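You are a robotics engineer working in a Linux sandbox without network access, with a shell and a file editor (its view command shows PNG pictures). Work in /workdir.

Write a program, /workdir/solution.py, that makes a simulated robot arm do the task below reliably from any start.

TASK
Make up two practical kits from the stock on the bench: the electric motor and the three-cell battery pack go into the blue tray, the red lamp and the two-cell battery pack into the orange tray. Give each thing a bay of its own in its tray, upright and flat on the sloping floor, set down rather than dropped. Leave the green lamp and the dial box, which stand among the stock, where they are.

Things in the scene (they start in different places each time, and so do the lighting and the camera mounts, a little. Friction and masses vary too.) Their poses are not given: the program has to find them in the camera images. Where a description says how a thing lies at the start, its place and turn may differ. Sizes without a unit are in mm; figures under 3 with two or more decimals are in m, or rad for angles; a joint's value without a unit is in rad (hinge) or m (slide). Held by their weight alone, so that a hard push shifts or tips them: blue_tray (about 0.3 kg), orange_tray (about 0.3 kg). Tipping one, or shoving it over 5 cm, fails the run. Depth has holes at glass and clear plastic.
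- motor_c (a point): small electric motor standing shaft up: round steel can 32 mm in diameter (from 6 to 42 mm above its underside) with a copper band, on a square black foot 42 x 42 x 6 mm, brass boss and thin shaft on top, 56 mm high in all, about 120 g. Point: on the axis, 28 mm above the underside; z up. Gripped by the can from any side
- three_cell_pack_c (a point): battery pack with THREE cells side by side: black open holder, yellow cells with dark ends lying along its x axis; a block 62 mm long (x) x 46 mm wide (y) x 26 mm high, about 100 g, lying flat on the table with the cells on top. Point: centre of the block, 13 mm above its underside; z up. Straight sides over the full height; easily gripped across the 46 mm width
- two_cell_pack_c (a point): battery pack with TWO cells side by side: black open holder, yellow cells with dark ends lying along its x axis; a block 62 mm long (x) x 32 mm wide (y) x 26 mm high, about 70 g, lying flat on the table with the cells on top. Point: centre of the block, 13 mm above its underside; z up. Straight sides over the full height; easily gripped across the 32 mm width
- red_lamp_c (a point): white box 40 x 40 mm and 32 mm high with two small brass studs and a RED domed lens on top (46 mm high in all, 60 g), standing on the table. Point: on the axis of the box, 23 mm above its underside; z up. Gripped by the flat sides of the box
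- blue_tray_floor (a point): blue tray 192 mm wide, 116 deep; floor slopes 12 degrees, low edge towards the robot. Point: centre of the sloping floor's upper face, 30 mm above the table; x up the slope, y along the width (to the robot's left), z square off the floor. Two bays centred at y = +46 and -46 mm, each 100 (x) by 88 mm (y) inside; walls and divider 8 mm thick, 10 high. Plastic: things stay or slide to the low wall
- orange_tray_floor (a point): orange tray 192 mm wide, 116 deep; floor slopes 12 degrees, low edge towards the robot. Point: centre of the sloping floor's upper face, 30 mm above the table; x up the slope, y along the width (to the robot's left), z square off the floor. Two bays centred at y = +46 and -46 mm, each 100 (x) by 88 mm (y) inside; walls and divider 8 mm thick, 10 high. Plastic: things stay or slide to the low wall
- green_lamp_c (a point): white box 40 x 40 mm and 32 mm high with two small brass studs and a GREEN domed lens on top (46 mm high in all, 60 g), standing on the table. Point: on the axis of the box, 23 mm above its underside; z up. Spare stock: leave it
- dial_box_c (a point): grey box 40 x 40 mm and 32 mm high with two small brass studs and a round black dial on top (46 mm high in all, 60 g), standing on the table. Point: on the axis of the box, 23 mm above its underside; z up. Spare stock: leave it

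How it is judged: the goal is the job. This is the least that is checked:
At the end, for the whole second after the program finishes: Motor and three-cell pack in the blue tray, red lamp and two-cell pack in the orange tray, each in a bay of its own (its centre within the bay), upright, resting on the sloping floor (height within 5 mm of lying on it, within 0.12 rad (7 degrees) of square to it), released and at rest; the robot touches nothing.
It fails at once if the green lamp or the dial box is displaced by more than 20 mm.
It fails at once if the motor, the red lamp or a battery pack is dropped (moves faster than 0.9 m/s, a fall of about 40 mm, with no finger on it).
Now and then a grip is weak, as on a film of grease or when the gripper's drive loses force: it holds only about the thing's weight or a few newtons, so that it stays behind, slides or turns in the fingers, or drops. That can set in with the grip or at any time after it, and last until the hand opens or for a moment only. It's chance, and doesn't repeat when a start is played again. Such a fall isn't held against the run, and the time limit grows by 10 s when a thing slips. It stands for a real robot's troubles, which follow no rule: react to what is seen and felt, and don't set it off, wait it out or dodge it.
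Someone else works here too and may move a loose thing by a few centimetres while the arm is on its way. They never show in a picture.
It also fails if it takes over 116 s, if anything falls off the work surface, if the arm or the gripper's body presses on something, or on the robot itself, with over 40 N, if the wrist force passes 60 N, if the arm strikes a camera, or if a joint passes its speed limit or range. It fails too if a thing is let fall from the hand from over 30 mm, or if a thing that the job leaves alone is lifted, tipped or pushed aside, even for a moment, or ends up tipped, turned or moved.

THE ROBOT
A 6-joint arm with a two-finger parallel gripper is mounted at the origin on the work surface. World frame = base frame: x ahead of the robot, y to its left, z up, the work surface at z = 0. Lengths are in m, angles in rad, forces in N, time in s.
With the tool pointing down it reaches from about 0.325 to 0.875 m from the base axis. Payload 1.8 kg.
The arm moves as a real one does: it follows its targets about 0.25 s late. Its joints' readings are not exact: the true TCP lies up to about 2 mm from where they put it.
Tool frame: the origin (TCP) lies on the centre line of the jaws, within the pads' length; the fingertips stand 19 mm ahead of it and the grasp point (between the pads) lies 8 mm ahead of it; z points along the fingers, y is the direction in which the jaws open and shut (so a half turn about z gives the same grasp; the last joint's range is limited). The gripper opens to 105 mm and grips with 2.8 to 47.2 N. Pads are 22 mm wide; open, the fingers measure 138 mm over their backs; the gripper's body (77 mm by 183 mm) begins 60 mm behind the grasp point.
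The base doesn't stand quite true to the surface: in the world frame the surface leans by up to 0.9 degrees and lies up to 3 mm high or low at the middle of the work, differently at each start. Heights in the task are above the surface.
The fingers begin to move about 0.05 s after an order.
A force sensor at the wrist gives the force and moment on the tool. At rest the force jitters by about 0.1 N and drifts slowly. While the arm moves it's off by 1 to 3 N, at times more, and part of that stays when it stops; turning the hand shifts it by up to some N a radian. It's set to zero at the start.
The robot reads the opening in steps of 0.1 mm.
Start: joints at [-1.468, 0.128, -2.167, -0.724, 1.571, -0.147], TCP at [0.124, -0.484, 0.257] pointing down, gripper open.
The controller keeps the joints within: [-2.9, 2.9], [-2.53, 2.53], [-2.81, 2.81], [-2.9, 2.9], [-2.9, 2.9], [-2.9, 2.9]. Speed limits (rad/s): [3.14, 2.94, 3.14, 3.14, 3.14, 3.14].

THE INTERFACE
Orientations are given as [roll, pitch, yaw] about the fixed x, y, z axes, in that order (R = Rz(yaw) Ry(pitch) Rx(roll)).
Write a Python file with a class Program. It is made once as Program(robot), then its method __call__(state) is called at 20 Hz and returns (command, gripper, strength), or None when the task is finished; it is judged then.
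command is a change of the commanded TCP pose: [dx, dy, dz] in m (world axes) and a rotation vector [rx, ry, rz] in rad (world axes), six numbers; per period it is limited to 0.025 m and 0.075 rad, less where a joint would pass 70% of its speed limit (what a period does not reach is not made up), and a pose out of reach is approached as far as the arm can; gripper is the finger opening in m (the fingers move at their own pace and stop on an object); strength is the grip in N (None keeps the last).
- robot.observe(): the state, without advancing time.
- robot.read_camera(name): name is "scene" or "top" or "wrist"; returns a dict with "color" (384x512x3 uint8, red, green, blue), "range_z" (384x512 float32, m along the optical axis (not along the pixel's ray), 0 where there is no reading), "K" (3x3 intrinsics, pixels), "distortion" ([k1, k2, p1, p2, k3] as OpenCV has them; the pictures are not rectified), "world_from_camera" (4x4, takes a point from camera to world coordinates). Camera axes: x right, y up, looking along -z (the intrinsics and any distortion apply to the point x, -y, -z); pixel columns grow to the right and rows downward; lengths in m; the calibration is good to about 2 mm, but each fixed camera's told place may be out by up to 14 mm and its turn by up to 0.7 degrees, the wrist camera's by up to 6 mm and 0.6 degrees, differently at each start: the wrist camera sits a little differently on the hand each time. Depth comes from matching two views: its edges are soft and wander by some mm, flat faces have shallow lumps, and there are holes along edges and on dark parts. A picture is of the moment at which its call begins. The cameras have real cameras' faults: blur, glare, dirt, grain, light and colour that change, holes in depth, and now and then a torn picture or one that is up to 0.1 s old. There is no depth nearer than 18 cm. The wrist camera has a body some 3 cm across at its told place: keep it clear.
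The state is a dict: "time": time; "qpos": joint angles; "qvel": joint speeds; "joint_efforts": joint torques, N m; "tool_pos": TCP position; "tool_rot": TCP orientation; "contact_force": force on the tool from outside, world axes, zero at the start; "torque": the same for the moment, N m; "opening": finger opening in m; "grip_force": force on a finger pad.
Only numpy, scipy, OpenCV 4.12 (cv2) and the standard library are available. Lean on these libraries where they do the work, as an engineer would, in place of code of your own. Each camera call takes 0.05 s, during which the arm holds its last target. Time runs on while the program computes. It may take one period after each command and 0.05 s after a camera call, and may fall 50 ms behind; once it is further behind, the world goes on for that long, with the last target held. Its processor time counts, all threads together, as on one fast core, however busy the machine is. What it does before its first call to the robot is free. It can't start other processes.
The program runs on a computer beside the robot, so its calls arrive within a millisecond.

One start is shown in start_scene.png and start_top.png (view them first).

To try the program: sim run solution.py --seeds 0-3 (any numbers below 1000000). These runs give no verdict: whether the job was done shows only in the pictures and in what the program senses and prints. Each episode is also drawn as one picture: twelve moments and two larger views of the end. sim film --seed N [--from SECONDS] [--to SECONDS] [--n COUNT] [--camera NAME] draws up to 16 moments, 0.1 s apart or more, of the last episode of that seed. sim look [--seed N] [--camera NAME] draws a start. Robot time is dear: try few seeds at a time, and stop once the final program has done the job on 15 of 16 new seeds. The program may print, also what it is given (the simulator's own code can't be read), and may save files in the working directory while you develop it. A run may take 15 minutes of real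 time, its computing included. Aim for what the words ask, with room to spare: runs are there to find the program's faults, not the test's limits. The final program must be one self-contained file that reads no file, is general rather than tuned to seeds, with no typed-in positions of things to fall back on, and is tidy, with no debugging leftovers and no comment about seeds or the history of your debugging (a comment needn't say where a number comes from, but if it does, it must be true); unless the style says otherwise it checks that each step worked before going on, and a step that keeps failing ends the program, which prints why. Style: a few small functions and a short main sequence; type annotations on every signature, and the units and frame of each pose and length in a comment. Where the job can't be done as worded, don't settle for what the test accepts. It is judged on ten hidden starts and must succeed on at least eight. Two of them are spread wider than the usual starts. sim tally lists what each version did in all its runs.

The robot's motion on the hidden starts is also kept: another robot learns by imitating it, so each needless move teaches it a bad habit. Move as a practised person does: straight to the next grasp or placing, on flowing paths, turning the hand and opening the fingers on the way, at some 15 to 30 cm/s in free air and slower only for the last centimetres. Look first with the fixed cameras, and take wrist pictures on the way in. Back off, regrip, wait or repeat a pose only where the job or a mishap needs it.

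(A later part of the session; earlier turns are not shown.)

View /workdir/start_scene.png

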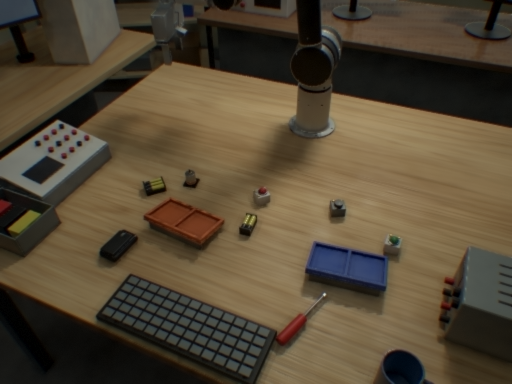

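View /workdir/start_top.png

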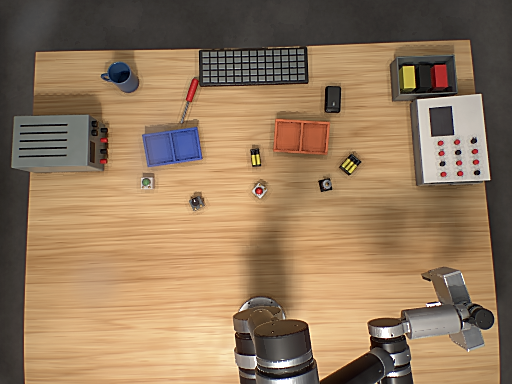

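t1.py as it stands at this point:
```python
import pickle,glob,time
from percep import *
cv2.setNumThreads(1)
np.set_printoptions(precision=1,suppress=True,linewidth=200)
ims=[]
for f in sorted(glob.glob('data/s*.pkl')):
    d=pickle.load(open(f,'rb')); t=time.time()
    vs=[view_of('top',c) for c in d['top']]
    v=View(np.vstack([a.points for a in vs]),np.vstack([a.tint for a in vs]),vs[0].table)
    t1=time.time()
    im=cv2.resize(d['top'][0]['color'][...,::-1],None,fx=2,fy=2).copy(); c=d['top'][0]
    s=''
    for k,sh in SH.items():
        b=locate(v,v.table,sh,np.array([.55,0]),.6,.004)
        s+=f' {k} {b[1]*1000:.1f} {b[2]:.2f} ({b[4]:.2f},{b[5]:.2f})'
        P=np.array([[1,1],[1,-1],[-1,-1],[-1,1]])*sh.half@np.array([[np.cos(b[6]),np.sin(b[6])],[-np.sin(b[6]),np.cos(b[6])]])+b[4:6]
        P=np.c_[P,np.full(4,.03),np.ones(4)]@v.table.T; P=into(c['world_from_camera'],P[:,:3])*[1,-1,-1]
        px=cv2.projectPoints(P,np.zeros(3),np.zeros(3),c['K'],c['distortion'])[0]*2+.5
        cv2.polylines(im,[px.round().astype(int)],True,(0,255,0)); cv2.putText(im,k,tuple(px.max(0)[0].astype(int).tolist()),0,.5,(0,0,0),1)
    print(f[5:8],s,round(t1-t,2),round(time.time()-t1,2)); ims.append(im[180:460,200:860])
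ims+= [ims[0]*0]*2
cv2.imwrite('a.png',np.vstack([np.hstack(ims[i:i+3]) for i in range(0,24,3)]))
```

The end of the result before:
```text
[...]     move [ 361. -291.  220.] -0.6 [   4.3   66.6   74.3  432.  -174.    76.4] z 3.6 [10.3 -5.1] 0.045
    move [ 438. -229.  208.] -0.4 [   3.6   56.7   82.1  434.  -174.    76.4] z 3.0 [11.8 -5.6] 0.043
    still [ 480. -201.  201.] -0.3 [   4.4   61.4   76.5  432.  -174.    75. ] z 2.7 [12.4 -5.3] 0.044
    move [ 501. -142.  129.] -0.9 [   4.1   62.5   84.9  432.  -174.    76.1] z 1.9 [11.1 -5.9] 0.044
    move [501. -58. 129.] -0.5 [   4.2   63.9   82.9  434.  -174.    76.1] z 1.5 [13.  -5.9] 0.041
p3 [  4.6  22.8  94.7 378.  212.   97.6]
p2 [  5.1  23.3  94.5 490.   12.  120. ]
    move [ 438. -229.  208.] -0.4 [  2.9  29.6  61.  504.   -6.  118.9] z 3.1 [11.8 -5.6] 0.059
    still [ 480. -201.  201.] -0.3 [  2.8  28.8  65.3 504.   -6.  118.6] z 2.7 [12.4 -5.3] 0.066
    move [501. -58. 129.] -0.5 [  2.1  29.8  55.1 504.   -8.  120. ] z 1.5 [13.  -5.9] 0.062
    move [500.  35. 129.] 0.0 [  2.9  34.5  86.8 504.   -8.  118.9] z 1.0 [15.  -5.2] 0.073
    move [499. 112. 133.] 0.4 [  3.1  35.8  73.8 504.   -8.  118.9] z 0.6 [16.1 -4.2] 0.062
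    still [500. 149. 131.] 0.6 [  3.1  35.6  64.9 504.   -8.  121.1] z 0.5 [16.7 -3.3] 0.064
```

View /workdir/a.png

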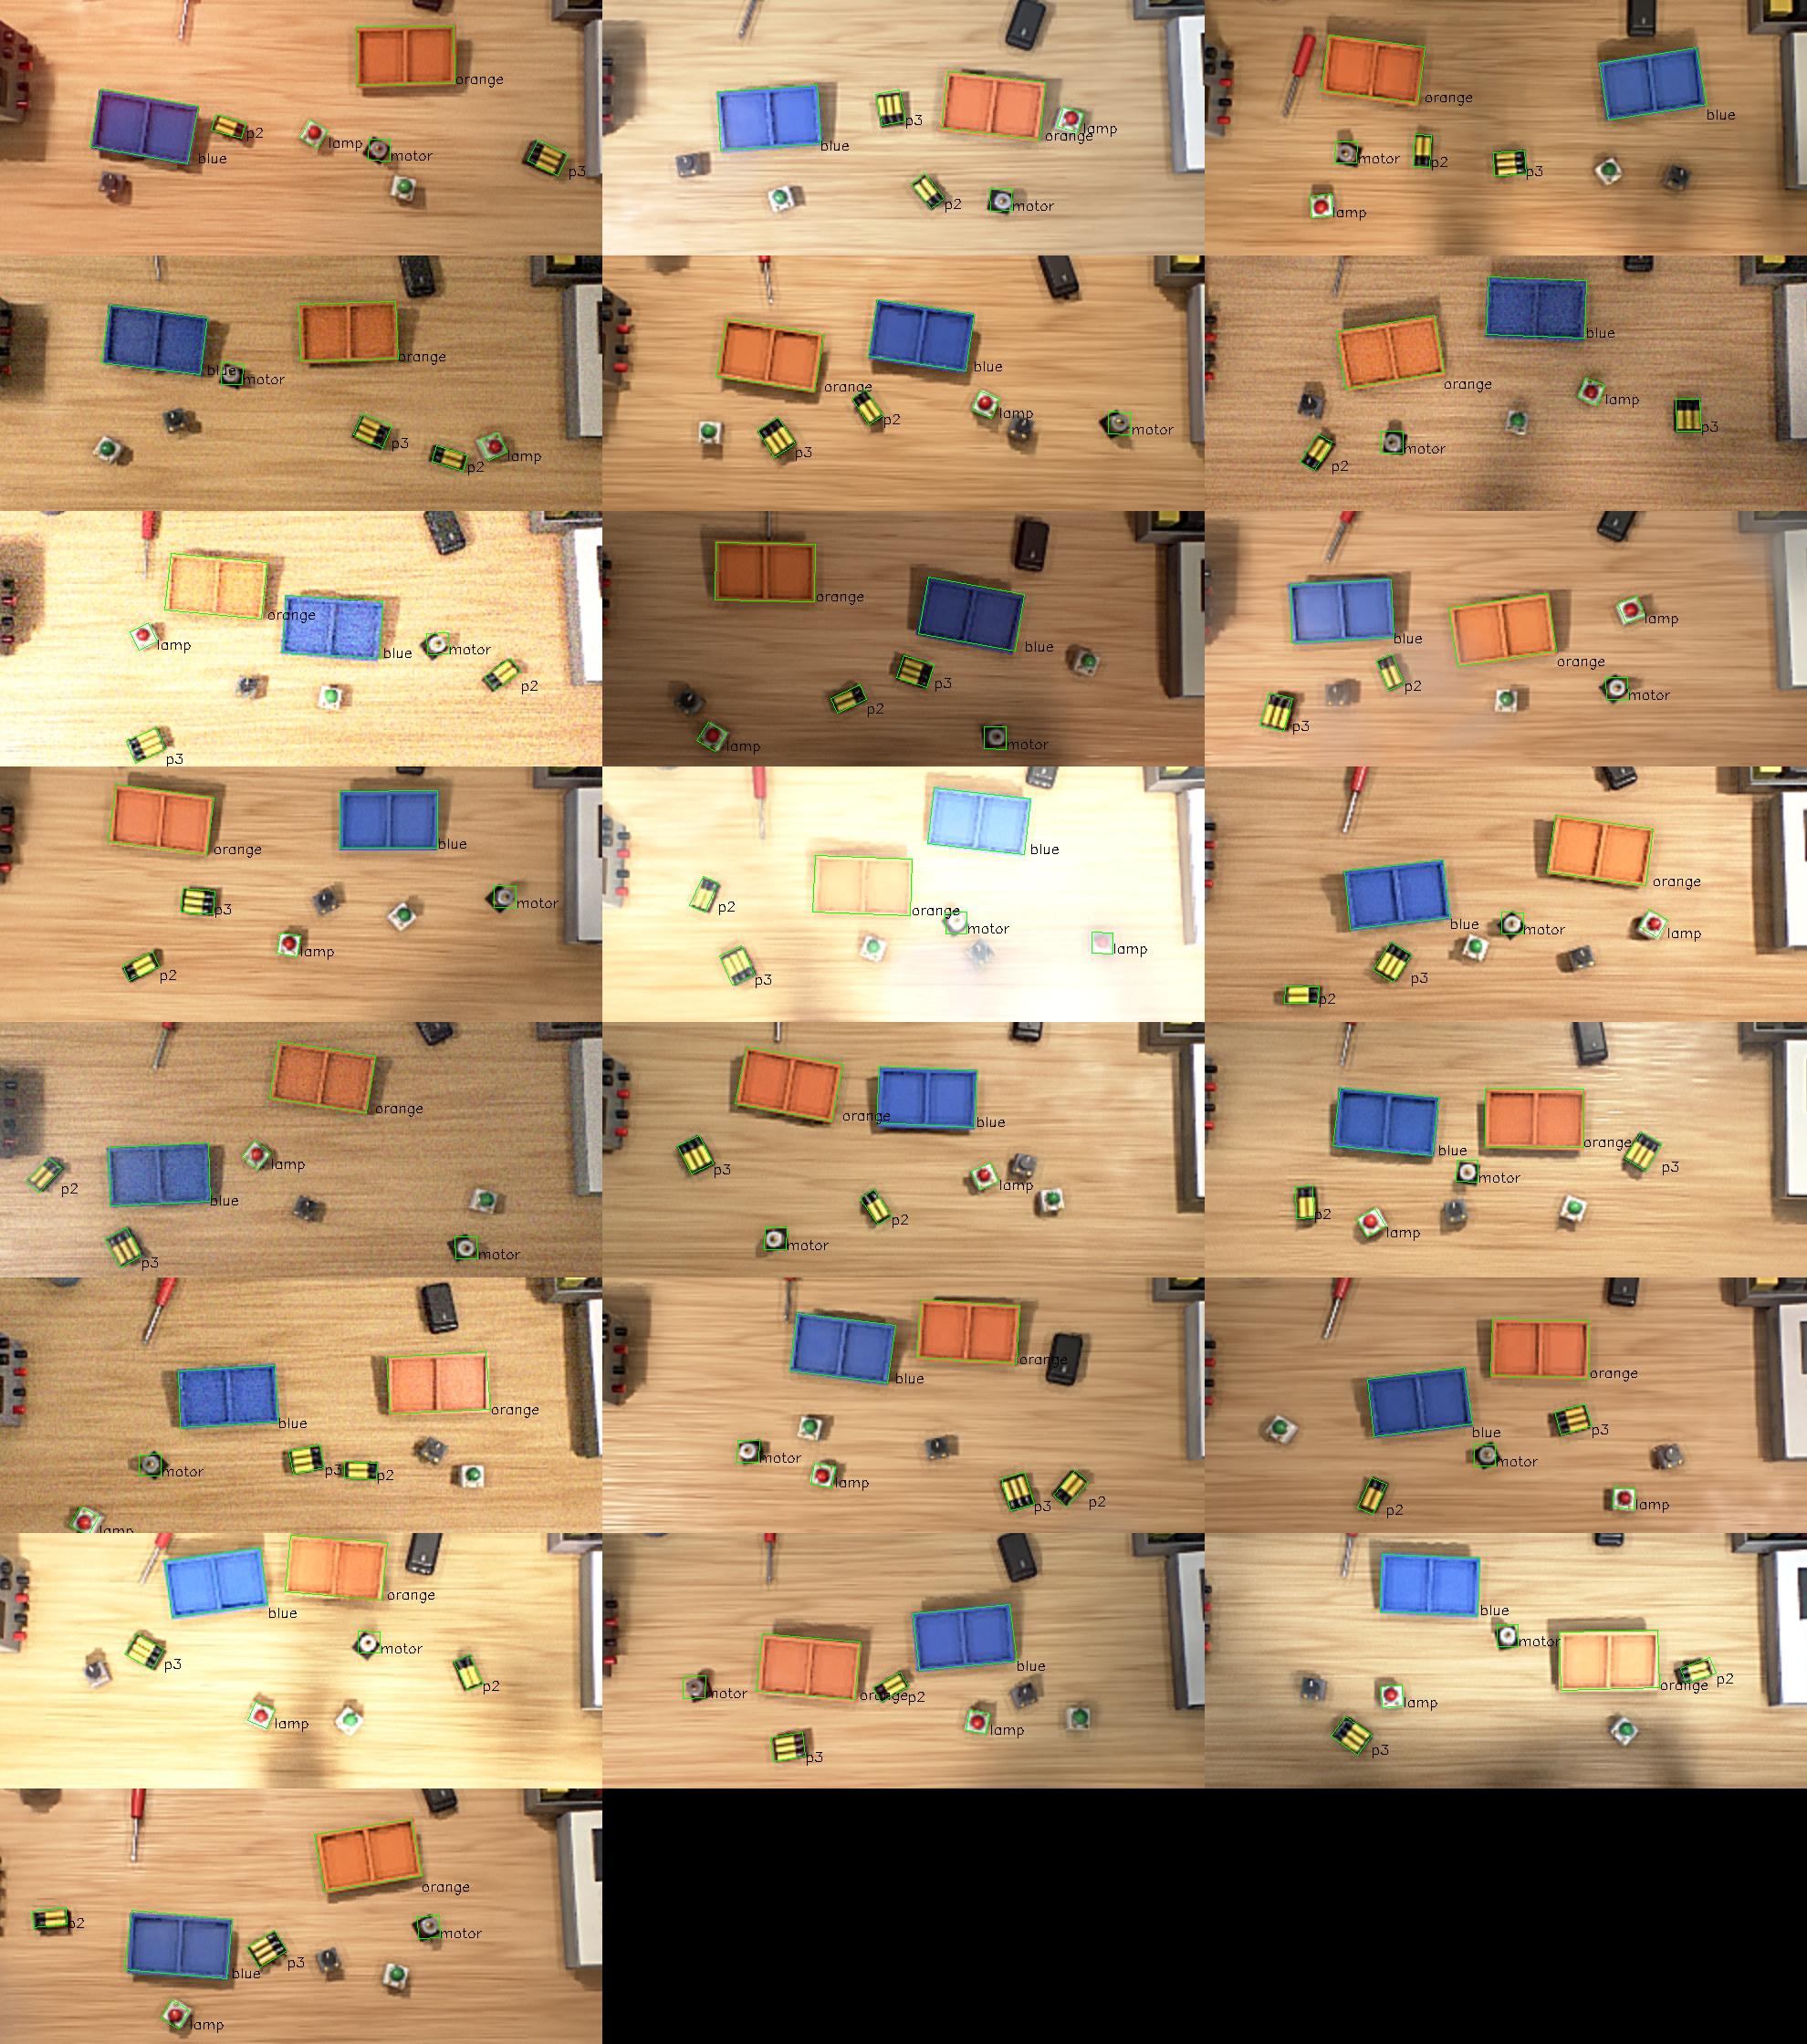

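```bash
cd /workdir; cat > solution.py <<'E'
"""Make up two kits: find the stock and the trays, and set each thing down in a bay of its own.

Lengths are in m, angles in rad, forces in N, times in s; the frame is the world's unless stated.
A *frame* is a 4x4 matrix, world from local. A thing's frame is at the middle of its underside, z up.
A *hand pose* is [x, y, z, lean_x, lean_y, yaw]: the point between the fingertips, a rotation vector
that leans the hand away from straight down, and the hand's turn about its own axis.
"""
from __future__ import annotations

import itertools
from collections import deque
from collections.abc import Callable, Generator
from dataclasses import dataclass, field
from typing import Any, NamedTuple

import cv2
import numpy as np
from scipy.spatial.transform import Rotation

Array = np.ndarray
Steps = Generator[None, None, Any]  # an action; it yields once per control period

PERIOD = 0.05
QUARTER = np.pi / 2
SLOPE = np.radians(12)
FLOOR_HEIGHT = 0.030  # middle of a tray's floor, above the table
BAY_Y = 0.046  # middle of a bay, tray frame
TIP_AHEAD = 0.019  # fingertips ahead of the TCP
TIP_HEIGHT = 0.012  # fingertips above a gripped thing's underside, which clears a tray's walls
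FINGER = 0.0165  # thickness of a finger
GRIP_FORCE = 18.0
LOOK_HEIGHT = 0.120  # fingertips above the table on the way to a grasp
CARRY_HEIGHT = 0.087  # fingertips above the table with a thing in the hand
# Tool frame: the corners of the open fingers that stand out in the wrist camera's depth picture.
FINGER_CORNERS = np.array([[0.0095, -0.0521, TIP_AHEAD], [0.0095, 0.0673, TIP_AHEAD]])


class Mishap(Exception):
    """A step did not work."""


# ---------------------------------------------------------------- geometry

def frame(position: Any, rotvec: Any = (0, 0, 0)) -> Array:
    """Frame from a position and a rotation vector."""
    pose = np.eye(4)
    pose[:3, :3] = Rotation.from_rotvec(rotvec).as_matrix()
    pose[:3, 3] = position
    return pose


def into(pose: Array, points: Array) -> Array:
    """World points expressed in the frame `pose`."""
    return (points - pose[:3, 3]) @ pose[:3, :3]


def heading(pose: Array) -> float:
    """Turn of a frame's x axis about the world's z."""
    return float(np.arctan2(pose[1, 0], pose[0, 0]))


def wrap(angle: Any, period: float) -> Any:
    return (angle + period / 2) % period - period / 2


def clipped(vector: Array, limit: float) -> Array:
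    return vector * min(1.0, limit / max(np.linalg.norm(vector), 1e-12))


def outside(x: Array, y: Array, half_x: float, half_y: float, radius: float = 0.0) -> Array:
    """Signed distance from a rectangle with rounded corners that is centred on the origin."""
    dx, dy = np.abs(x) - half_x + radius, np.abs(y) - half_y + radius
    return np.hypot(np.maximum(dx, 0), np.maximum(dy, 0)) + np.minimum(np.maximum(dx, dy), 0) - radius


def hand_over(pose: Array, yaw: float) -> Array:
    """Hand pose that grips a thing whose frame is `pose`, square to it."""
    up = pose[:3, 2]
    lean = np.array([-up[1], up[0]]) / np.sinc(np.arccos(min(up[2], 1.0)) / np.pi)
    return np.r_[pose[:3, 3] + TIP_HEIGHT * up, lean, yaw]


def hand_axis(hand: Array) -> Array:
    """Unit vector from the fingertips to the wrist."""
    return Rotation.from_rotvec([hand[3], hand[4], 0]).apply([0, 0, 1])


def tool_of(hand: Array) -> tuple[Array, Rotation]:
    """TCP position and orientation of a hand pose."""
    turn = Rotation.from_rotvec([hand[3], hand[4], 0]) * Rotation.from_euler("xz", [np.pi, hand[5]])
    return hand[:3] + TIP_AHEAD * hand_axis(hand), turn


# ---------------------------------------------------------------- shapes

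@dataclass(frozen=True)
class Shape:
    """A thing seen from above, in its own frame."""
    blocks: tuple[tuple[float, float, float, float], ...]  # stacked: half x, half y, corner radius, height
    half: tuple[float, float]  # half sizes in x and y where it is gripped
    yaws: tuple[float, ...]  # headings to try
    colour: tuple[float, float, float] | None = None  # weights on the shares of red, green, blue; 1 is a clear match
    slope: float = 0.0  # rise of its top along x

    def height(self, x: Array, y: Array, soft: float) -> Array:
        """Height of its top at (x, y), with edges blurred over the length `soft`."""
        masks = [np.clip(0.5 - outside(x, y, *block[:3]) / soft, 0, 1) for block in self.blocks]
        return sum(mask * block[3] for mask, block in zip(masks, self.blocks)) + masks[0] * x * self.slope


def steps(start: float, stop: float, step: float) -> tuple[float, ...]:
    return tuple(np.radians(np.arange(start, stop, step)))


TRAY_BLOCKS = ((0.057, 0.096, 0, 0.040), (0.049, 0.088, 0, -0.010), (0.049, 0.004, 0, 0.010))
YELLOW = (0, 12, -12)
TRAYS = {
    "blue tray": Shape(TRAY_BLOCKS, (0.057, 0.096), steps(-48, 49, 8), (-8, 0, 8), np.tan(SLOPE)),
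    "orange tray": Shape(TRAY_BLOCKS, (0.057, 0.096), steps(-48, 49, 8), (8, 0, -8), np.tan(SLOPE)),
}
STOCK = {
    "motor": Shape(((0.023, 0.023, 0.023, 0.005), (0.016, 0.016, 0.016, 0.037)), (0.016, 0.016), (0.0,)),
    "three-cell pack": Shape(((0.031, 0.023, 0, 0.024),), (0.031, 0.023), steps(0, 180, 15), YELLOW),
    "red lamp": Shape(((0.020, 0.020, 0, 0.032), (0.011, 0.011, 0.011, 0.011)), (0.020, 0.020),
                      steps(0, 90, 15), (4, -8, 4)),
    "two-cell pack": Shape(((0.031, 0.016, 0, 0.024),), (0.031, 0.016), steps(0, 180, 15), YELLOW),
}
KITS = {"blue tray": ("motor", "three-cell pack"), "orange tray": ("red lamp", "two-cell pack")}


# ---------------------------------------------------------------- seeing

class View(NamedTuple):
    points: Array  # N x 3, world
    tint: Array  # N x 3, shares of red, green and blue
    table: Array  # frame of the work surface as this picture has it


class Match(NamedTuple):
    pose: Array  # the thing's frame
    misfit: float  # rms difference in height from its shape
    hue: float  # 1 or more where the colour clearly matches
    cover: float  # share of it that was seen


def rays(picture: dict, pixels: Array) -> Array:
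    """Lines of sight through pixels (column, row), camera frame, at unit depth."""
    flat = cv2.undistortPoints(pixels.reshape(-1, 1, 2).astype(float), picture["K"], picture["distortion"])[:, 0]
    return np.c_[flat[:, 0], -flat[:, 1], -np.ones(len(flat))]


def mount_error(pictures: list[dict], tool: Array) -> Array:
    """How far the wrist camera sits from its told place (camera frame), from where it sees the open fingers.

    The fingers are too near to have depth, so they stand out as a gap in the depth picture in any light.
    """
    blind = np.all([picture["range_z"] == 0 for picture in pictures], axis=0).astype(np.uint8)
    labels = cv2.connectedComponents(cv2.morphologyEx(blind, cv2.MORPH_OPEN, np.ones((3, 3))))[1]
    hand = labels == labels[-1, 256]
    top = hand.argmax(axis=0)
    left_row, right_row = (min(int(np.percentile(top[columns], 75)), 300) for columns in np.s_[70:115, 335:380])
    left = np.percentile([239 - hand[left_row + k, 239::-1].argmax() for k in range(3, 9)], 25)
    right = np.percentile([511 - hand[right_row + k, ::-1].argmax() - 1.35 * k for k in range(2, 30)], 25)
    mount = np.linalg.inv(tool) @ pictures[0]["world_from_camera"]
    sight = rays(pictures[0], np.array([[left, left_row], [right, right_row]])) @ mount[:3, :3].T
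    sight *= np.ptp(FINGER_CORNERS[:, 1]) / np.linalg.norm(sight[0] - sight[1])
    error = (FINGER_CORNERS - sight).mean(axis=0) - mount[:3, 3]
    return mount[:3, :3].T @ error if np.linalg.norm(error) < 0.012 else np.zeros(3)


def fit_table(points: Array) -> Array:
    """Frame of the plane that most of the low points lie on."""
    design = np.c_[points[:, :2], np.ones(len(points))]
    plane = np.array([0, 0, np.percentile(points[:, 2], 20)])
    for band in (0.012, 0.008, 0.005, 0.004):
        flat = np.abs(points[:, 2] - design @ plane) < band
        plane = np.linalg.lstsq(design[flat], points[flat, 2], rcond=None)[0]
    return frame([0, 0, plane[2]], [plane[1], -plane[0], 0])


class Camera:
    def __init__(self, robot: Any, name: str, stride: int) -> None:
        self.robot, self.name, self.stride = robot, name, stride
        self.shift = np.zeros(3)  # true place less told place, camera frame
        self.rays: Array | None = None

    def look(self) -> View:
        """Take a picture and turn what it shows of the bench into points."""
        picture, n = self.robot.read_camera(self.name), self.stride
        if self.rays is None:
            self.rays = rays(picture, np.mgrid[0:384:n, 0:512:n][::-1].reshape(2, -1).T)
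        depth, pose = picture["range_z"][::n, ::n].ravel(), picture["world_from_camera"]
        points = (self.rays * depth[:, None] + self.shift) @ pose[:3, :3].T + pose[:3, 3]
        keep = (depth > 0) & (points[:, 0] > 0.15) & (points[:, 0] < 0.95) & (points[:, 2] > -0.05)
        points, colour = points[keep], picture["color"][::n, ::n].reshape(-1, 3)[keep] + 8.0
        table = fit_table(points[::11]) if len(points) > 1000 else np.eye(4)
        return View(points, colour / (colour @ np.ones((3, 1))), table)


def height_map(local: Array, hue: Array, centre: Array, cell: float, n: int) -> list[Array]:
    """Grids of 2n+1 cells a side about `centre`: seen or not, mean height, mean hue."""
    row, column = (np.rint((local[:, k] - centre[k]) / cell).astype(int) + n for k in (0, 1))
    side = 2 * n + 1
    keep = (row >= 0) & (row < side) & (column >= 0) & (column < side)
    count, height, hue = (np.bincount(row[keep] * side + column[keep], values, side * side).reshape(side, side)
                          for values in (None, np.clip(local[keep, 2], 0, 0.07), hue[keep]))
    return [(grid / np.maximum(count, 1)).astype(np.float32) for grid in (count, height, hue)]


def best_fit(local: Array, hue: Array, shape: Shape, centre: Array, reach: float, cell: float,
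             yaws: Array) -> Match | None:
    """Slide and turn a shape over the points' height map within `reach` of `centre`; all in the surface's frame."""
    size = int((np.hypot(*shape.blocks[0][:2]) + 0.008) / cell)
    shifts = int(round(reach / cell))
    seen, height, hues = height_map(local, hue, centre, cell, shifts + size)
    raised = cv2.blur(((height > 0.012) & (height < 0.06)).astype(np.float32), (size, size))
    places = np.argwhere(raised[size:-size, size:-size] > 0.2)
    if not len(places):
        return None
    x, y = np.mgrid[-size:size + 1, -size:size + 1].reshape(2, -1, 1).astype(np.float32) * cell
    cos, sin = np.cos(yaws, dtype=np.float32), np.sin(yaws, dtype=np.float32)
    u, v = x * cos + y * sin, y * cos - x * sin
    model = shape.height(u, v, 2 * cell).astype(np.float32)
    window = np.clip((0.008 - outside(u, v, *shape.blocks[0][:3])) / cell, 0, 1)
    core = (np.hypot(x, y) < 0.6 * min(shape.half)).astype(np.float32)
    seen, height, hues = (np.lib.stride_tricks.sliding_window_view(grid, (2 * size + 1,) * 2)[tuple(places.T)]
                          .reshape(len(places), -1) for grid in (seen, height, hues))
    squares = height ** 2 @ window - 2 * (height @ (window * model)) + seen @ (window * model ** 2)
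    misfit = np.sqrt(np.abs(squares) / np.maximum(seen @ window, 1))
    cover = seen @ model / model.sum(axis=0)
    hues = hues @ core / np.maximum(seen @ core, 1)
    cost = misfit + 0.04 * np.maximum(0.4 - cover, 0) + (misfit > 0.014)
    if len(places) > 50:
        cost += 0.015 * np.clip(1 - hues, 0, 2)
    i, j = np.unravel_index(cost.argmin(), cost.shape)
    pose = frame([*(centre + (places[i] - shifts) * cell), 0], [0, 0, yaws[j]])
    return Match(pose, misfit[i, j], hues[i, 0], cover[i, j])


def locate(view: View, surface: Array, shape: Shape, near: Array, reach: float) -> Match | None:
    """Find a shape standing on `surface` within `reach` of the world point `near`."""
    local, centre = into(surface, view.points), into(surface, near)[:2]
    hue = view.tint @ shape.colour if shape.colour else np.ones(len(local))
    cell = max(0.004, min(shape.half) / 6)
    rough = best_fit(local, hue, shape, centre, reach, cell, np.array(shape.yaws))
    if rough is None:
        return None
    yaws = heading(rough.pose) + np.linspace(-0.7, 0.7, 11) * shape.yaws[1 % len(shape.yaws)].__sub__(shape.yaws[0])
    fine = best_fit(local, hue, shape, rough.pose[:2, 3], 0.75 * cell, 0.5 * cell if cell < 0.005 else 0.003, yaws)
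    if fine is None or fine.misfit > 0.010 or fine.cover < 0.35:
        return None
    return fine._replace(pose=surface @ fine.pose)


@dataclass
class Thing:
    name: str
    shape: Shape
    pose: Array  # its frame, as best known
    sightings: list[Array] = field(default_factory=list)  # its frames in the latest wrist pictures
    floor: Array | None = None  # frame of the tray floor it stands on, if it does

    def sight(self, view: View) -> bool:
        """Look for it near its known place, and take the middle one of the last three sightings."""
        match = locate(view, view.table if self.floor is None else self.floor, self.shape, self.pose[:3, 3], 0.07)
        if match is None or match.hue < 0.3:
            return False
        self.sightings = [*self.sightings[-2:], match.pose]
        places = np.array([pose[:3, 3] for pose in self.sightings])
        spread = np.linalg.norm(places[:, None] - places, axis=2).sum(axis=1)
        self.pose = self.sightings[-1 - int(spread[::-1].argmin())]
        return True


def bay_frame(tray: Array, side: int) -> Array:
    """Frame at the middle of a bay's floor; `side` is +1 for the left bay and -1 for the right."""
    return tray @ frame([0, side * BAY_Y, FLOOR_HEIGHT], [0, -SLOPE, 0])


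# ---------------------------------------------------------------- planning

class Grasp(NamedTuple):
    turn: float  # the hand's yaw less the thing's heading
    width: float  # of the thing between the jaws
    opening: float  # on the way in
    room: float  # from the fingers and the hand's body to the nearest other thing


def grasp_options(shape: Shape, around: Array) -> list[Grasp]:
    """Ways to grip a thing, given the points `around` it in its own frame."""
    other = (around[:, 2] > TIP_HEIGHT - 0.002) & (np.hypot(around[:, 0], around[:, 1]) < 0.14)
    around = around[other]
    around = around[outside(around[:, 0], around[:, 1], *shape.blocks[0][:3]) > 0.007]
    tall = around[:, 2] > TIP_HEIGHT + 0.06
    options = []
    for turn in steps(0, 180, 15) if len(shape.yaws) == 1 else (0.0, QUARTER):
        x, y, _ = into(frame([0, 0, 0], [0, 0, turn]), around).T
        width = 2 * shape.half[0 if turn else 1]
        for gap in (0.013, 0.009, 0.006):
            fingers = outside(x, y, 0.012, width / 2 + gap + FINGER)
            distance = np.where(tall, outside(x, y, 0.039, 0.092), fingers)
            room = np.sort(np.r_[distance, np.full(4, 0.05)])[3]
            options.append(Grasp(turn, width, width + 2 * gap, room))
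    return options


def nearest_yaw(yaw: float, period: float, to: float, place: Array) -> float:
    """The yaw, in steps of `period`, that is nearest to `to` and keeps the last joint in range at `place`."""
    radial = np.arctan2(place[1], place[0])
    yaws = radial + wrap(yaw - radial + np.arange(0, 6.28, period), 2 * np.pi)
    return float(min(yaws[np.abs(yaws - radial) < 2.2], key=lambda y: abs(y - to)))


def choose_grasp(item: Thing, around: Array, yaw_now: float) -> tuple[Grasp, float]:
    """The grasp, and its hand yaw, that has room, spans the narrow side and needs little turning."""
    def yaw_of(grasp: Grasp) -> float:
        return nearest_yaw(heading(item.pose) + grasp.turn, np.pi, yaw_now, item.pose[:3, 3])

    def cost(grasp: Grasp) -> float:
        gap = (grasp.opening - grasp.width) / 2
        return (600 * max(0.008 - grasp.room, 0) - 120 * gap + 80 * grasp.width
                + 0.6 * abs(yaw_of(grasp) - yaw_now))

    best = min(grasp_options(item.shape, around), key=cost)
    return best, yaw_of(best)


def plan_order(things: dict[str, Thing], start: Array) -> list[tuple[Thing, Thing, int]]:
    """The jobs (item, tray, side), in the order and with the bays that give the shortest path from `start`."""
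    plans = []
    for signs in itertools.product((1, -1), repeat=len(KITS)):
        jobs = [(things[name], things[tray], sign * side)
                for (tray, names), sign in zip(KITS.items(), signs) for name, side in zip(names, (1, -1))]
        ends = [(item.pose[:2, 3], bay_frame(tray.pose, side)[:2, 3]) for item, tray, side in jobs]
        for order in itertools.permutations(range(len(jobs))):
            path = np.array([start[:2], *(point for k in order for point in ends[k])])
            plans.append((np.linalg.norm(np.diff(path, axis=0), axis=1).sum(), [jobs[k] for k in order]))
    return min(plans, key=lambda plan: plan[0])[1]


def distance_from_path(points: Array, start: Array, end: Array) -> Array:
    """Level distance of points from the straight line between two places."""
    offset, line = points[:, :2] - start[:2], end[:2] - start[:2]
    along = np.clip(offset @ line / max(line @ line, 1e-9), 0, 1)
    return np.linalg.norm(offset - along[:, None] * line, axis=1)


# ---------------------------------------------------------------- moving

class Stroke(NamedTuple):
    """A move at steady speed with smooth ramps at its ends."""
    steady: float  # time it would take without the ramps
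    ramp: float  # time of each ramp

    @property
    def time(self) -> float:
        return self.steady + self.ramp

    def share(self, t: float) -> float:
        """How much of the move is done after the time t."""
        def run(t: float) -> float:
            u = min(max(t / self.ramp, 0), 1)
            return self.ramp * (u ** 3 - u ** 4 / 2) + max(t - self.ramp, 0)
        return (run(t) - run(t - self.steady)) / self.steady


class Arm:
    """Holds the wanted hand pose and finger opening, and turns them into commands."""

    def __init__(self, state: dict) -> None:
        self.state, self.elapsed = state, PERIOD
        self.forces: deque[Array] = deque([state["contact_force"]], maxlen=12)
        self.position, self.turn = state["tool_pos"].copy(), Rotation.from_euler("xyz", state["tool_rot"])
        self.hand = np.r_[self.tips, 0, 0, state["tool_rot"][2]]
        self.opening = state["opening"]

    @property
    def tips(self) -> Array:
        """Measured point between the fingertips."""
        return self.state["tool_pos"] + Rotation.from_euler("xyz", self.state["tool_rot"]).apply([0, 0, TIP_AHEAD])

    @property
    def push(self) -> float:
        """Force up the hand's axis, over what it was a moment ago."""
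        return float((self.forces[-1] - np.median(list(self.forces)[:7], axis=0)) @ hand_axis(self.hand))

    def update(self, state: dict) -> None:
        self.elapsed = float(np.clip(state["time"] - self.state["time"], PERIOD, 2 * PERIOD))
        self.state = state
        self.forces.append(state["contact_force"])

    def command(self) -> tuple[Array, float, float]:
        position, turn = tool_of(self.hand)
        shift = clipped(position - self.position, 0.021)
        spin = clipped((turn * self.turn.inv()).as_rotvec(), 0.065)
        self.position, self.turn = self.position + shift, Rotation.from_rotvec(spin) * self.turn
        return np.r_[shift, spin], self.opening, GRIP_FORCE

    def travel(self, goal: Callable[[], Array], height: float, sure: Callable[[], bool]) -> Steps:
        """Rise to the z `height`, cross, and come down on the hand pose `goal()` in one flowing move.

        The goal may shift on the way. The hand only goes in among things while it is `sure()` and in line.
        """
        start, aim = self.hand.copy(), goal()
        lift, depth = max(height - start[2], 0), height - aim[2]
        up = np.r_[lift * hand_axis(start), 0, 0, 0]
        length = np.linalg.norm((aim - start - up)[:3] + depth * hand_axis(aim))
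        rise, sink = Stroke(max(lift / 0.22, 0.01), 0.35), Stroke(max(depth / 0.15, 0.01), 0.45)
        cross = Stroke(max(length / 0.29, np.linalg.norm((aim - start)[3:]) / 1.1, 0.01), 0.6)
        cross_start = max(rise.time - 0.42, 0)
        sink_start = max(cross_start + cross.time - 0.42, rise.time - 0.2)
        bow = max(0.36 - distance_from_path(np.zeros((1, 2)), start, aim)[0], 0)  # keeps clear of the base
        t, sink_t, pace = 0.0, 0.0, 1.0
        while sink_t < sink.time:
            t += self.elapsed
            error = goal() - aim
            aim = aim + np.r_[clipped(0.4 * error[:3], 0.007), clipped(0.4 * error[3:], 0.05)]
            in_line = sure() and np.linalg.norm(error[:2]) < 0.006 and abs(error[5]) < 0.12
            if t > sink_start:
                left = depth * (1 - sink.share(sink_t))
                pace += 0.5 * ((1 if in_line else np.clip((left - 0.05) / 0.02, -1, 1)) - pace)
                sink_t = max(sink_t + pace * self.elapsed, 0)
            if t > sink_start + sink.time + 2.5:
                raise Mishap("could not line up with it")
            down, share = np.r_[depth * hand_axis(aim), 0, 0, 0], cross.share(t - cross_start)
            self.hand = (start + up * rise.share(t) + (aim + down - start - up) * share - down * sink.share(sink_t))
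            self.hand[:2] *= 1 + 4 * share * (1 - share) * bow / np.linalg.norm(self.hand[:2])
            yield

    def wait(self, until: Callable[[], bool], limit: float) -> Steps:
        """Hold still until a condition is met or the time `limit` is over; returns whether it was met."""
        end = self.state["time"] + limit
        while not until() and self.state["time"] < end:
            yield
        return until()

    def stop(self) -> None:
        """Take back whatever part of the commanded move the arm has not made yet."""
        self.hand[:3] = self.tips


# ---------------------------------------------------------------- the job

class Program:
    def __init__(self, robot: Any) -> None:
        cv2.setNumThreads(1)
        self.robot = robot
        self.wrist, self.top = Camera(robot, "wrist", 2), Camera(robot, "top", 1)
        self.arm: Arm | None = None
        self.things: dict[str, Thing] = {}
        self.clutter = np.zeros((0, 3))  # x, y and height above the table of whatever stands on it
        self.next_picture = 0.0
        self.job = self.main()

    def __call__(self, state: dict) -> tuple[Array, float, float] | None:
        self.arm = self.arm or Arm(state)
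        self.arm.update(state)
        try:
            next(self.job)
        except StopIteration:
            return None
        return self.arm.command()

    def survey(self) -> None:
        """Calibrate the wrist camera and find the trays and the stock from above."""
        tool = frame(self.arm.position, self.arm.turn.as_rotvec())
        self.wrist.shift = mount_error([self.robot.read_camera("wrist") for _ in range(2)], tool)
        view = self.top.look()
        self.overview = view
        for name, shape in {**TRAYS, **STOCK}.items():
            match = locate(view, view.table, shape, np.array([0.55, 0, 0]), 0.6)
            if match is None:
                raise Mishap(f"cannot find the {name}")
            self.things[name] = Thing(name, shape, match.pose)
        self.first = {name: thing.pose.copy() for name, thing in self.things.items()}
        self.offsets = []
        local = into(view.table, view.points)
        self.clutter = local[(local[:, 2] > 0.02) & (local[:, 2] < 0.2)]
        for thing in self.things.values():
            thing.pose[2, 3] = 0

    def glance(self, things: list[Thing]) -> View | None:
        """Take a wrist picture if one is due and one of the things is in range, and look for them in it."""
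        tips, now = self.arm.tips, self.arm.state["time"]
        things = [thing for thing in things if np.linalg.norm(tips[:2] - thing.pose[:2, 3]) < 0.16
                  and tips[2] - thing.pose[2, 3] > 0.028 + thing.shape.height(0.0, 0.0, 0.001)]
        if not things or now < self.next_picture:
            return None
        self.next_picture = now + 0.14
        view = self.wrist.look()
        return view if any([thing.sight(view) for thing in things]) else None

    def register(self, thing: Thing) -> None:
        """Move the things that only the top camera has seen by its error, as found at `thing`."""
        self.offsets.append(thing.pose[:3, 3] - self.first[thing.name][:3, 3])
        for other in self.things.values():
            if not other.sightings and other.floor is None:
                other.pose[:3, 3] = self.first[other.name][:3, 3] + np.median(self.offsets, axis=0)

    def clear_height(self, goal: Array, hanging: float) -> float:
        """Fingertip z at which the hand, with a thing `hanging` this far below it, clears the way to `goal`."""
        distance = distance_from_path(self.clutter, self.arm.hand, goal)
        under_fingers = self.clutter[distance < 0.06, 2].max(initial=0)
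        under_body = self.clutter[distance < 0.12, 2].max(initial=0)
        return max(under_fingers + hanging + 0.018, under_body - 0.05)

    def pick(self, item: Thing, watch: list[Thing]) -> Steps:
        arm = self.arm
        grasp, yaw = choose_grasp(item, into(self.first[item.name], self.overview.points), arm.hand[5])
        item.sightings = []
        height = item.pose[2, 3] + max(LOOK_HEIGHT, self.clear_height(item.pose[:3, 3], 0))
        start = arm.tips
        for _ in arm.travel(lambda: hand_over(item.pose, yaw), height, lambda: bool(item.sightings)):
            if arm.tips[2] - start[2] > 0.045 or np.linalg.norm(arm.tips[:2] - start[:2]) > 0.05:
                arm.opening = grasp.opening
            if arm.push > 8:
                arm.stop()
                raise Mishap("the fingers struck something")
            yield
            view = self.glance([item, *(thing for thing in watch if not thing.sightings)])
            if view is not None and item.sightings:
                grasp, yaw = choose_grasp(item, into(item.pose, view.points), yaw)
        yield from arm.wait(lambda: np.linalg.norm(arm.tips - arm.hand[:3]) < 0.004, 0.8)
        arm.opening = 0.0
        yield from arm.wait(lambda: arm.state["grip_force"] > 0.6 * GRIP_FORCE, 0.8)
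        if abs(arm.state["opening"] - grasp.width) > 0.008:
            raise Mishap("the fingers missed it")
        self.register(item)
        return grasp

    def place(self, item: Thing, tray: Thing, side: int) -> Steps:
        arm = self.arm
        width = arm.state["opening"]
        tray.sightings = []
        yaw = nearest_yaw(heading(tray.pose), QUARTER, arm.hand[5], tray.pose[:3, 3])

        def goal() -> Array:
            above = bay_frame(tray.pose, side) @ frame([0, 0, 0.004])
            return hand_over(above, yaw + wrap(heading(tray.pose) - yaw, QUARTER))

        height = item.pose[2, 3] + max(CARRY_HEIGHT, self.clear_height(goal(), TIP_HEIGHT))
        for _ in arm.travel(goal, height, lambda: bool(tray.sightings)):
            if arm.state["opening"] < width - 0.008:
                raise Mishap("it slipped out of the fingers")
            if arm.push > 6:
                break
            yield
            self.glance([tray])
        for _ in range(24):
            if arm.push > 2.5:
                break
            arm.hand[:3] -= 0.0006 * hand_axis(arm.hand)
            yield
        arm.stop()
        arm.opening = width + 0.014
        yield from arm.wait(lambda: arm.state["opening"] > width + 0.008, 0.6)
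        item.floor = item.pose = bay_frame(tray.pose, side)
        item.sightings = []
        top = item.pose[:3, 3] - [0, 0, tray.pose[2, 3]] + [0, 0, item.shape.height(0.0, 0.0, 0.001) + 0.014]
        self.clutter = np.r_[self.clutter, top + 0.02 * np.array([[1, 0, 0], [-1, 0, 0], [0, 1, 0], [0, -1, 0]])]
        self.register(tray)

    def withdraw(self, watch: list[Thing]) -> Steps:
        arm = self.arm
        goal = arm.hand + np.r_[0.09 * hand_axis(arm.hand), 0, 0, 0]
        for _ in arm.travel(lambda: goal, goal[2], lambda: True):
            yield
            self.glance(watch)

    def main(self) -> Steps:
        try:
            self.survey()
            done = []
            for item, tray, side in plan_order(self.things, self.arm.hand):
                yield from self.pick(item, done[-1:])
                yield from self.place(item, tray, side)
                done.append(item)
            yield from self.withdraw(done[-2:])
            print([(t.name, len(t.sightings), into(t.floor, t.pose[:3, 3]).round(3)) for t in done])
        except Mishap as mishap:
            print(f"Stopped: {mishap}")
            yield from self.withdraw([])
E
cat > t1.py <<'E'
import pickle,glob,time,os
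os.environ['OPENBLAS_NUM_THREADS']='1'
from solution import *
cv2.setNumThreads(1)
np.set_printoptions(precision=1,suppress=True,linewidth=200)
class Rb:
    def read_camera(s,n): return s.c
rb=Rb()
for f in sorted(glob.glob('data/s*.pkl')):
    d=pickle.load(open(f,'rb')); t=time.time(); rb.c=d['top'][0]
    v=Camera(rb,'top',1).look(); t1=time.time(); s=''
    for k,sh in {**TRAYS,**STOCK}.items():
        b=locate(v,v.table,sh,np.array([.55,0,0]),.6)
        s+=f' {k[:3]} {b.misfit*1000:.1f} {b.hue:.1f} {b.cover:.1f} ({b.pose[0,3]:.2f},{b.pose[1,3]:.2f})' if b else f' {k} NONE'
    print(f[5:8],s,round(t1-t,2),round(time.time()-t1,2))
for f in sorted(glob.glob('data/p_*.pkl'))[:1]:
    log,fr=pickle.load(open(f,'rb')); rb.c=fr[0]
    v=Camera(rb,'top',1).look(); W=Camera(rb,'wrist',2)
    for k,sh in {**TRAYS,**STOCK}.items():
        b=locate(v,v.table,sh,np.array([.55,0,0]),.6)
        for c in fr[5:]:
            if c['name']!='wrist': continue
            t=time.time(); rb.c=c; w=W.look(); t1=time.time()
            a=locate(w,w.table,sh,b.pose[:3,3],.07)
            if a: print(k,a.pose[:3,3]*1000,round(heading(a.pose)*57.3,1),np.array(a[1:])*[1000,1,1],round(t1-t,3),round(time.time()-t1,3))
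E
python3 t1.py
```

```text
s02  blu 6.2 1.2 0.6 (0.53,0.29) ora 6.4 3.1 0.6 (0.68,-0.22) motor NONE three-cell pack NONE red lamp NONE two-cell pack NONE 0.1 0.62
s03  blu 6.2 2.1 0.7 (0.57,0.22) ora 6.2 2.3 0.6 (0.58,-0.21) motor NONE three-cell pack NONE red lamp NONE two-cell pack NONE 0.08 0.43
s04  blu 5.8 2.2 0.6 (0.64,-0.30) ora 6.4 3.1 0.6 (0.67,0.25) motor NONE three-cell pack NONE red lamp NONE two-cell pack NONE 0.05 0.38
s05  blu 6.0 2.0 0.7 (0.64,0.25) ora 6.0 3.1 0.6 (0.66,-0.13) motor NONE three-cell pack NONE red lamp NONE two-cell pack NONE 0.05 0.41
s06  blu 6.1 2.3 0.7 (0.65,-0.05) ora 6.0 2.9 0.7 (0.60,0.25) motor NONE three-cell pack NONE red lamp NONE two-cell pack NONE 0.06 0.41
s07  blu 5.9 2.1 0.6 (0.71,-0.10) ora 6.1 2.9 0.7 (0.61,0.18) motor NONE three-cell pack NONE red lamp NONE two-cell pack NONE 0.05 0.42
s08  blu 6.7 1.8 0.7 (0.59,-0.09) ora 6.3 1.7 0.6 (0.68,0.14) motor NONE three-cell pack NONE red lamp NONE two-cell pack NONE 0.06 0.4
s09  blu 6.3 1.9 0.7 (0.60,-0.18) ora 6.3 3.2 0.7 (0.67,0.22) motor NONE three-cell pack NONE red lamp NONE two-cell pack NONE 0.05 0.39
s0_  blu 6.3 1.6 0.7 (0.62,0.28) ora 6.2 2.6 0.7 (0.57,-0.03) motor NONE three-cell pack NONE red lamp NONE two-cell pack NONE 0.06 0.44
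s10  blu 6.0 2.1 0.7 (0.68,-0.20) ora 6.3 2.6 0.7 (0.67,0.24) motor NONE three-cell pack NONE red lamp NONE two-cell pack NONE 0.06 0.49
s11  blu 6.7 1.0 0.6 (0.68,-0.17) ora 6.8 1.0 0.5 (0.56,0.06) motor NONE three-cell pack NONE red lamp NONE two-cell pack NONE 0.06 0.43
s12  blu 6.2 2.5 0.7 (0.55,0.18) ora 5.9 2.5 0.6 (0.64,-0.21) motor NONE three-cell pack NONE red lamp NONE two-cell pack NONE 0.07 0.44
s13  blu 6.3 1.7 0.7 (0.51,0.26) ora 5.8 2.6 0.6 (0.71,-0.06) motor NONE three-cell pack NONE red lamp NONE two-cell pack NONE 0.07 0.52
s14  blu 6.0 2.3 0.6 (0.65,-0.05) ora 6.4 2.8 0.6 (0.67,0.22) motor NONE three-cell pack NONE red lamp NONE two-cell pack NONE 0.07 0.56
s15  blu 5.9 2.4 0.7 (0.58,0.21) ora 6.5 2.4 0.7 (0.59,-0.08) motor NONE three-cell pack NONE red lamp NONE two-cell pack NONE 0.06 0.45
s16  blu 6.3 2.3 0.6 (0.58,0.11) ora 6.3 2.0 0.7 (0.59,-0.29) motor NONE three-cell pack NONE red lamp NONE two-cell pack NONE 0.06 0.46
s17  blu 5.7 1.9 0.7 (0.64,0.12) ora 6.4 2.8 0.7 (0.67,-0.12) motor NONE three-cell pack NONE red lamp NONE two-cell pack NONE 0.06 0.46
s18  blu 6.3 2.3 0.7 (0.58,0.14) ora 6.7 2.7 0.6 (0.69,-0.10) motor NONE three-cell pack NONE red lamp NONE two-cell pack NONE 0.07 0.44
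s19  blu 6.2 2.1 0.6 (0.69,0.16) ora 5.9 2.2 0.6 (0.72,-0.07) motor NONE three-cell pack NONE red lamp NONE two-cell pack NONE 0.06 0.43
s1_  blu 6.5 2.2 0.7 (0.58,-0.14) ora 6.0 2.3 0.7 (0.53,0.17) motor NONE three-cell pack NONE red lamp NONE two-cell pack NONE 0.07 0.48
s20  blu 5.5 2.5 0.6 (0.69,0.09) ora 6.3 1.5 0.7 (0.53,-0.26) motor NONE three-cell pack NONE red lamp NONE two-cell pack NONE 0.07 0.44
s21  blu 5.5 1.7 0.7 (0.52,0.20) ora 5.7 2.9 0.6 (0.69,-0.17) motor NONE three-cell pack NONE red lamp NONE two-cell pack NONE 0.06 0.43
orange tray [576.  -28.1   6. ] -3.5 [9.  0.9 0.4] 0.011 0.019
orange tray [566.5 -31.6   5.4] 3.5 [7.1 0.7 0.6] 0.011 0.019
orange tray [566.5 -28.    3.4] 2.4 [7.3 1.5 0.8] 0.01 0.019
orange tray [559.5 -31.5   1.9] 6.9 [6.7 3.1 1. ] 0.009 0.018
orange tray [563.  -34.5   0.8] 6.9 [4.4 3.4 0.6] 0.009 0.013
orange tray [553.5 -44.    0.5] -1.1 [6.3 3.1 0.4] 0.007 0.016
Traceback (most recent call last):
  File "/workdir/t1.py", line 24, in <module>
    a=locate(w,w.table,sh,b.pose[:3,3],.07)
                          ^^^^^^
AttributeError: 'NoneType' object has no attribute 'pose'
```

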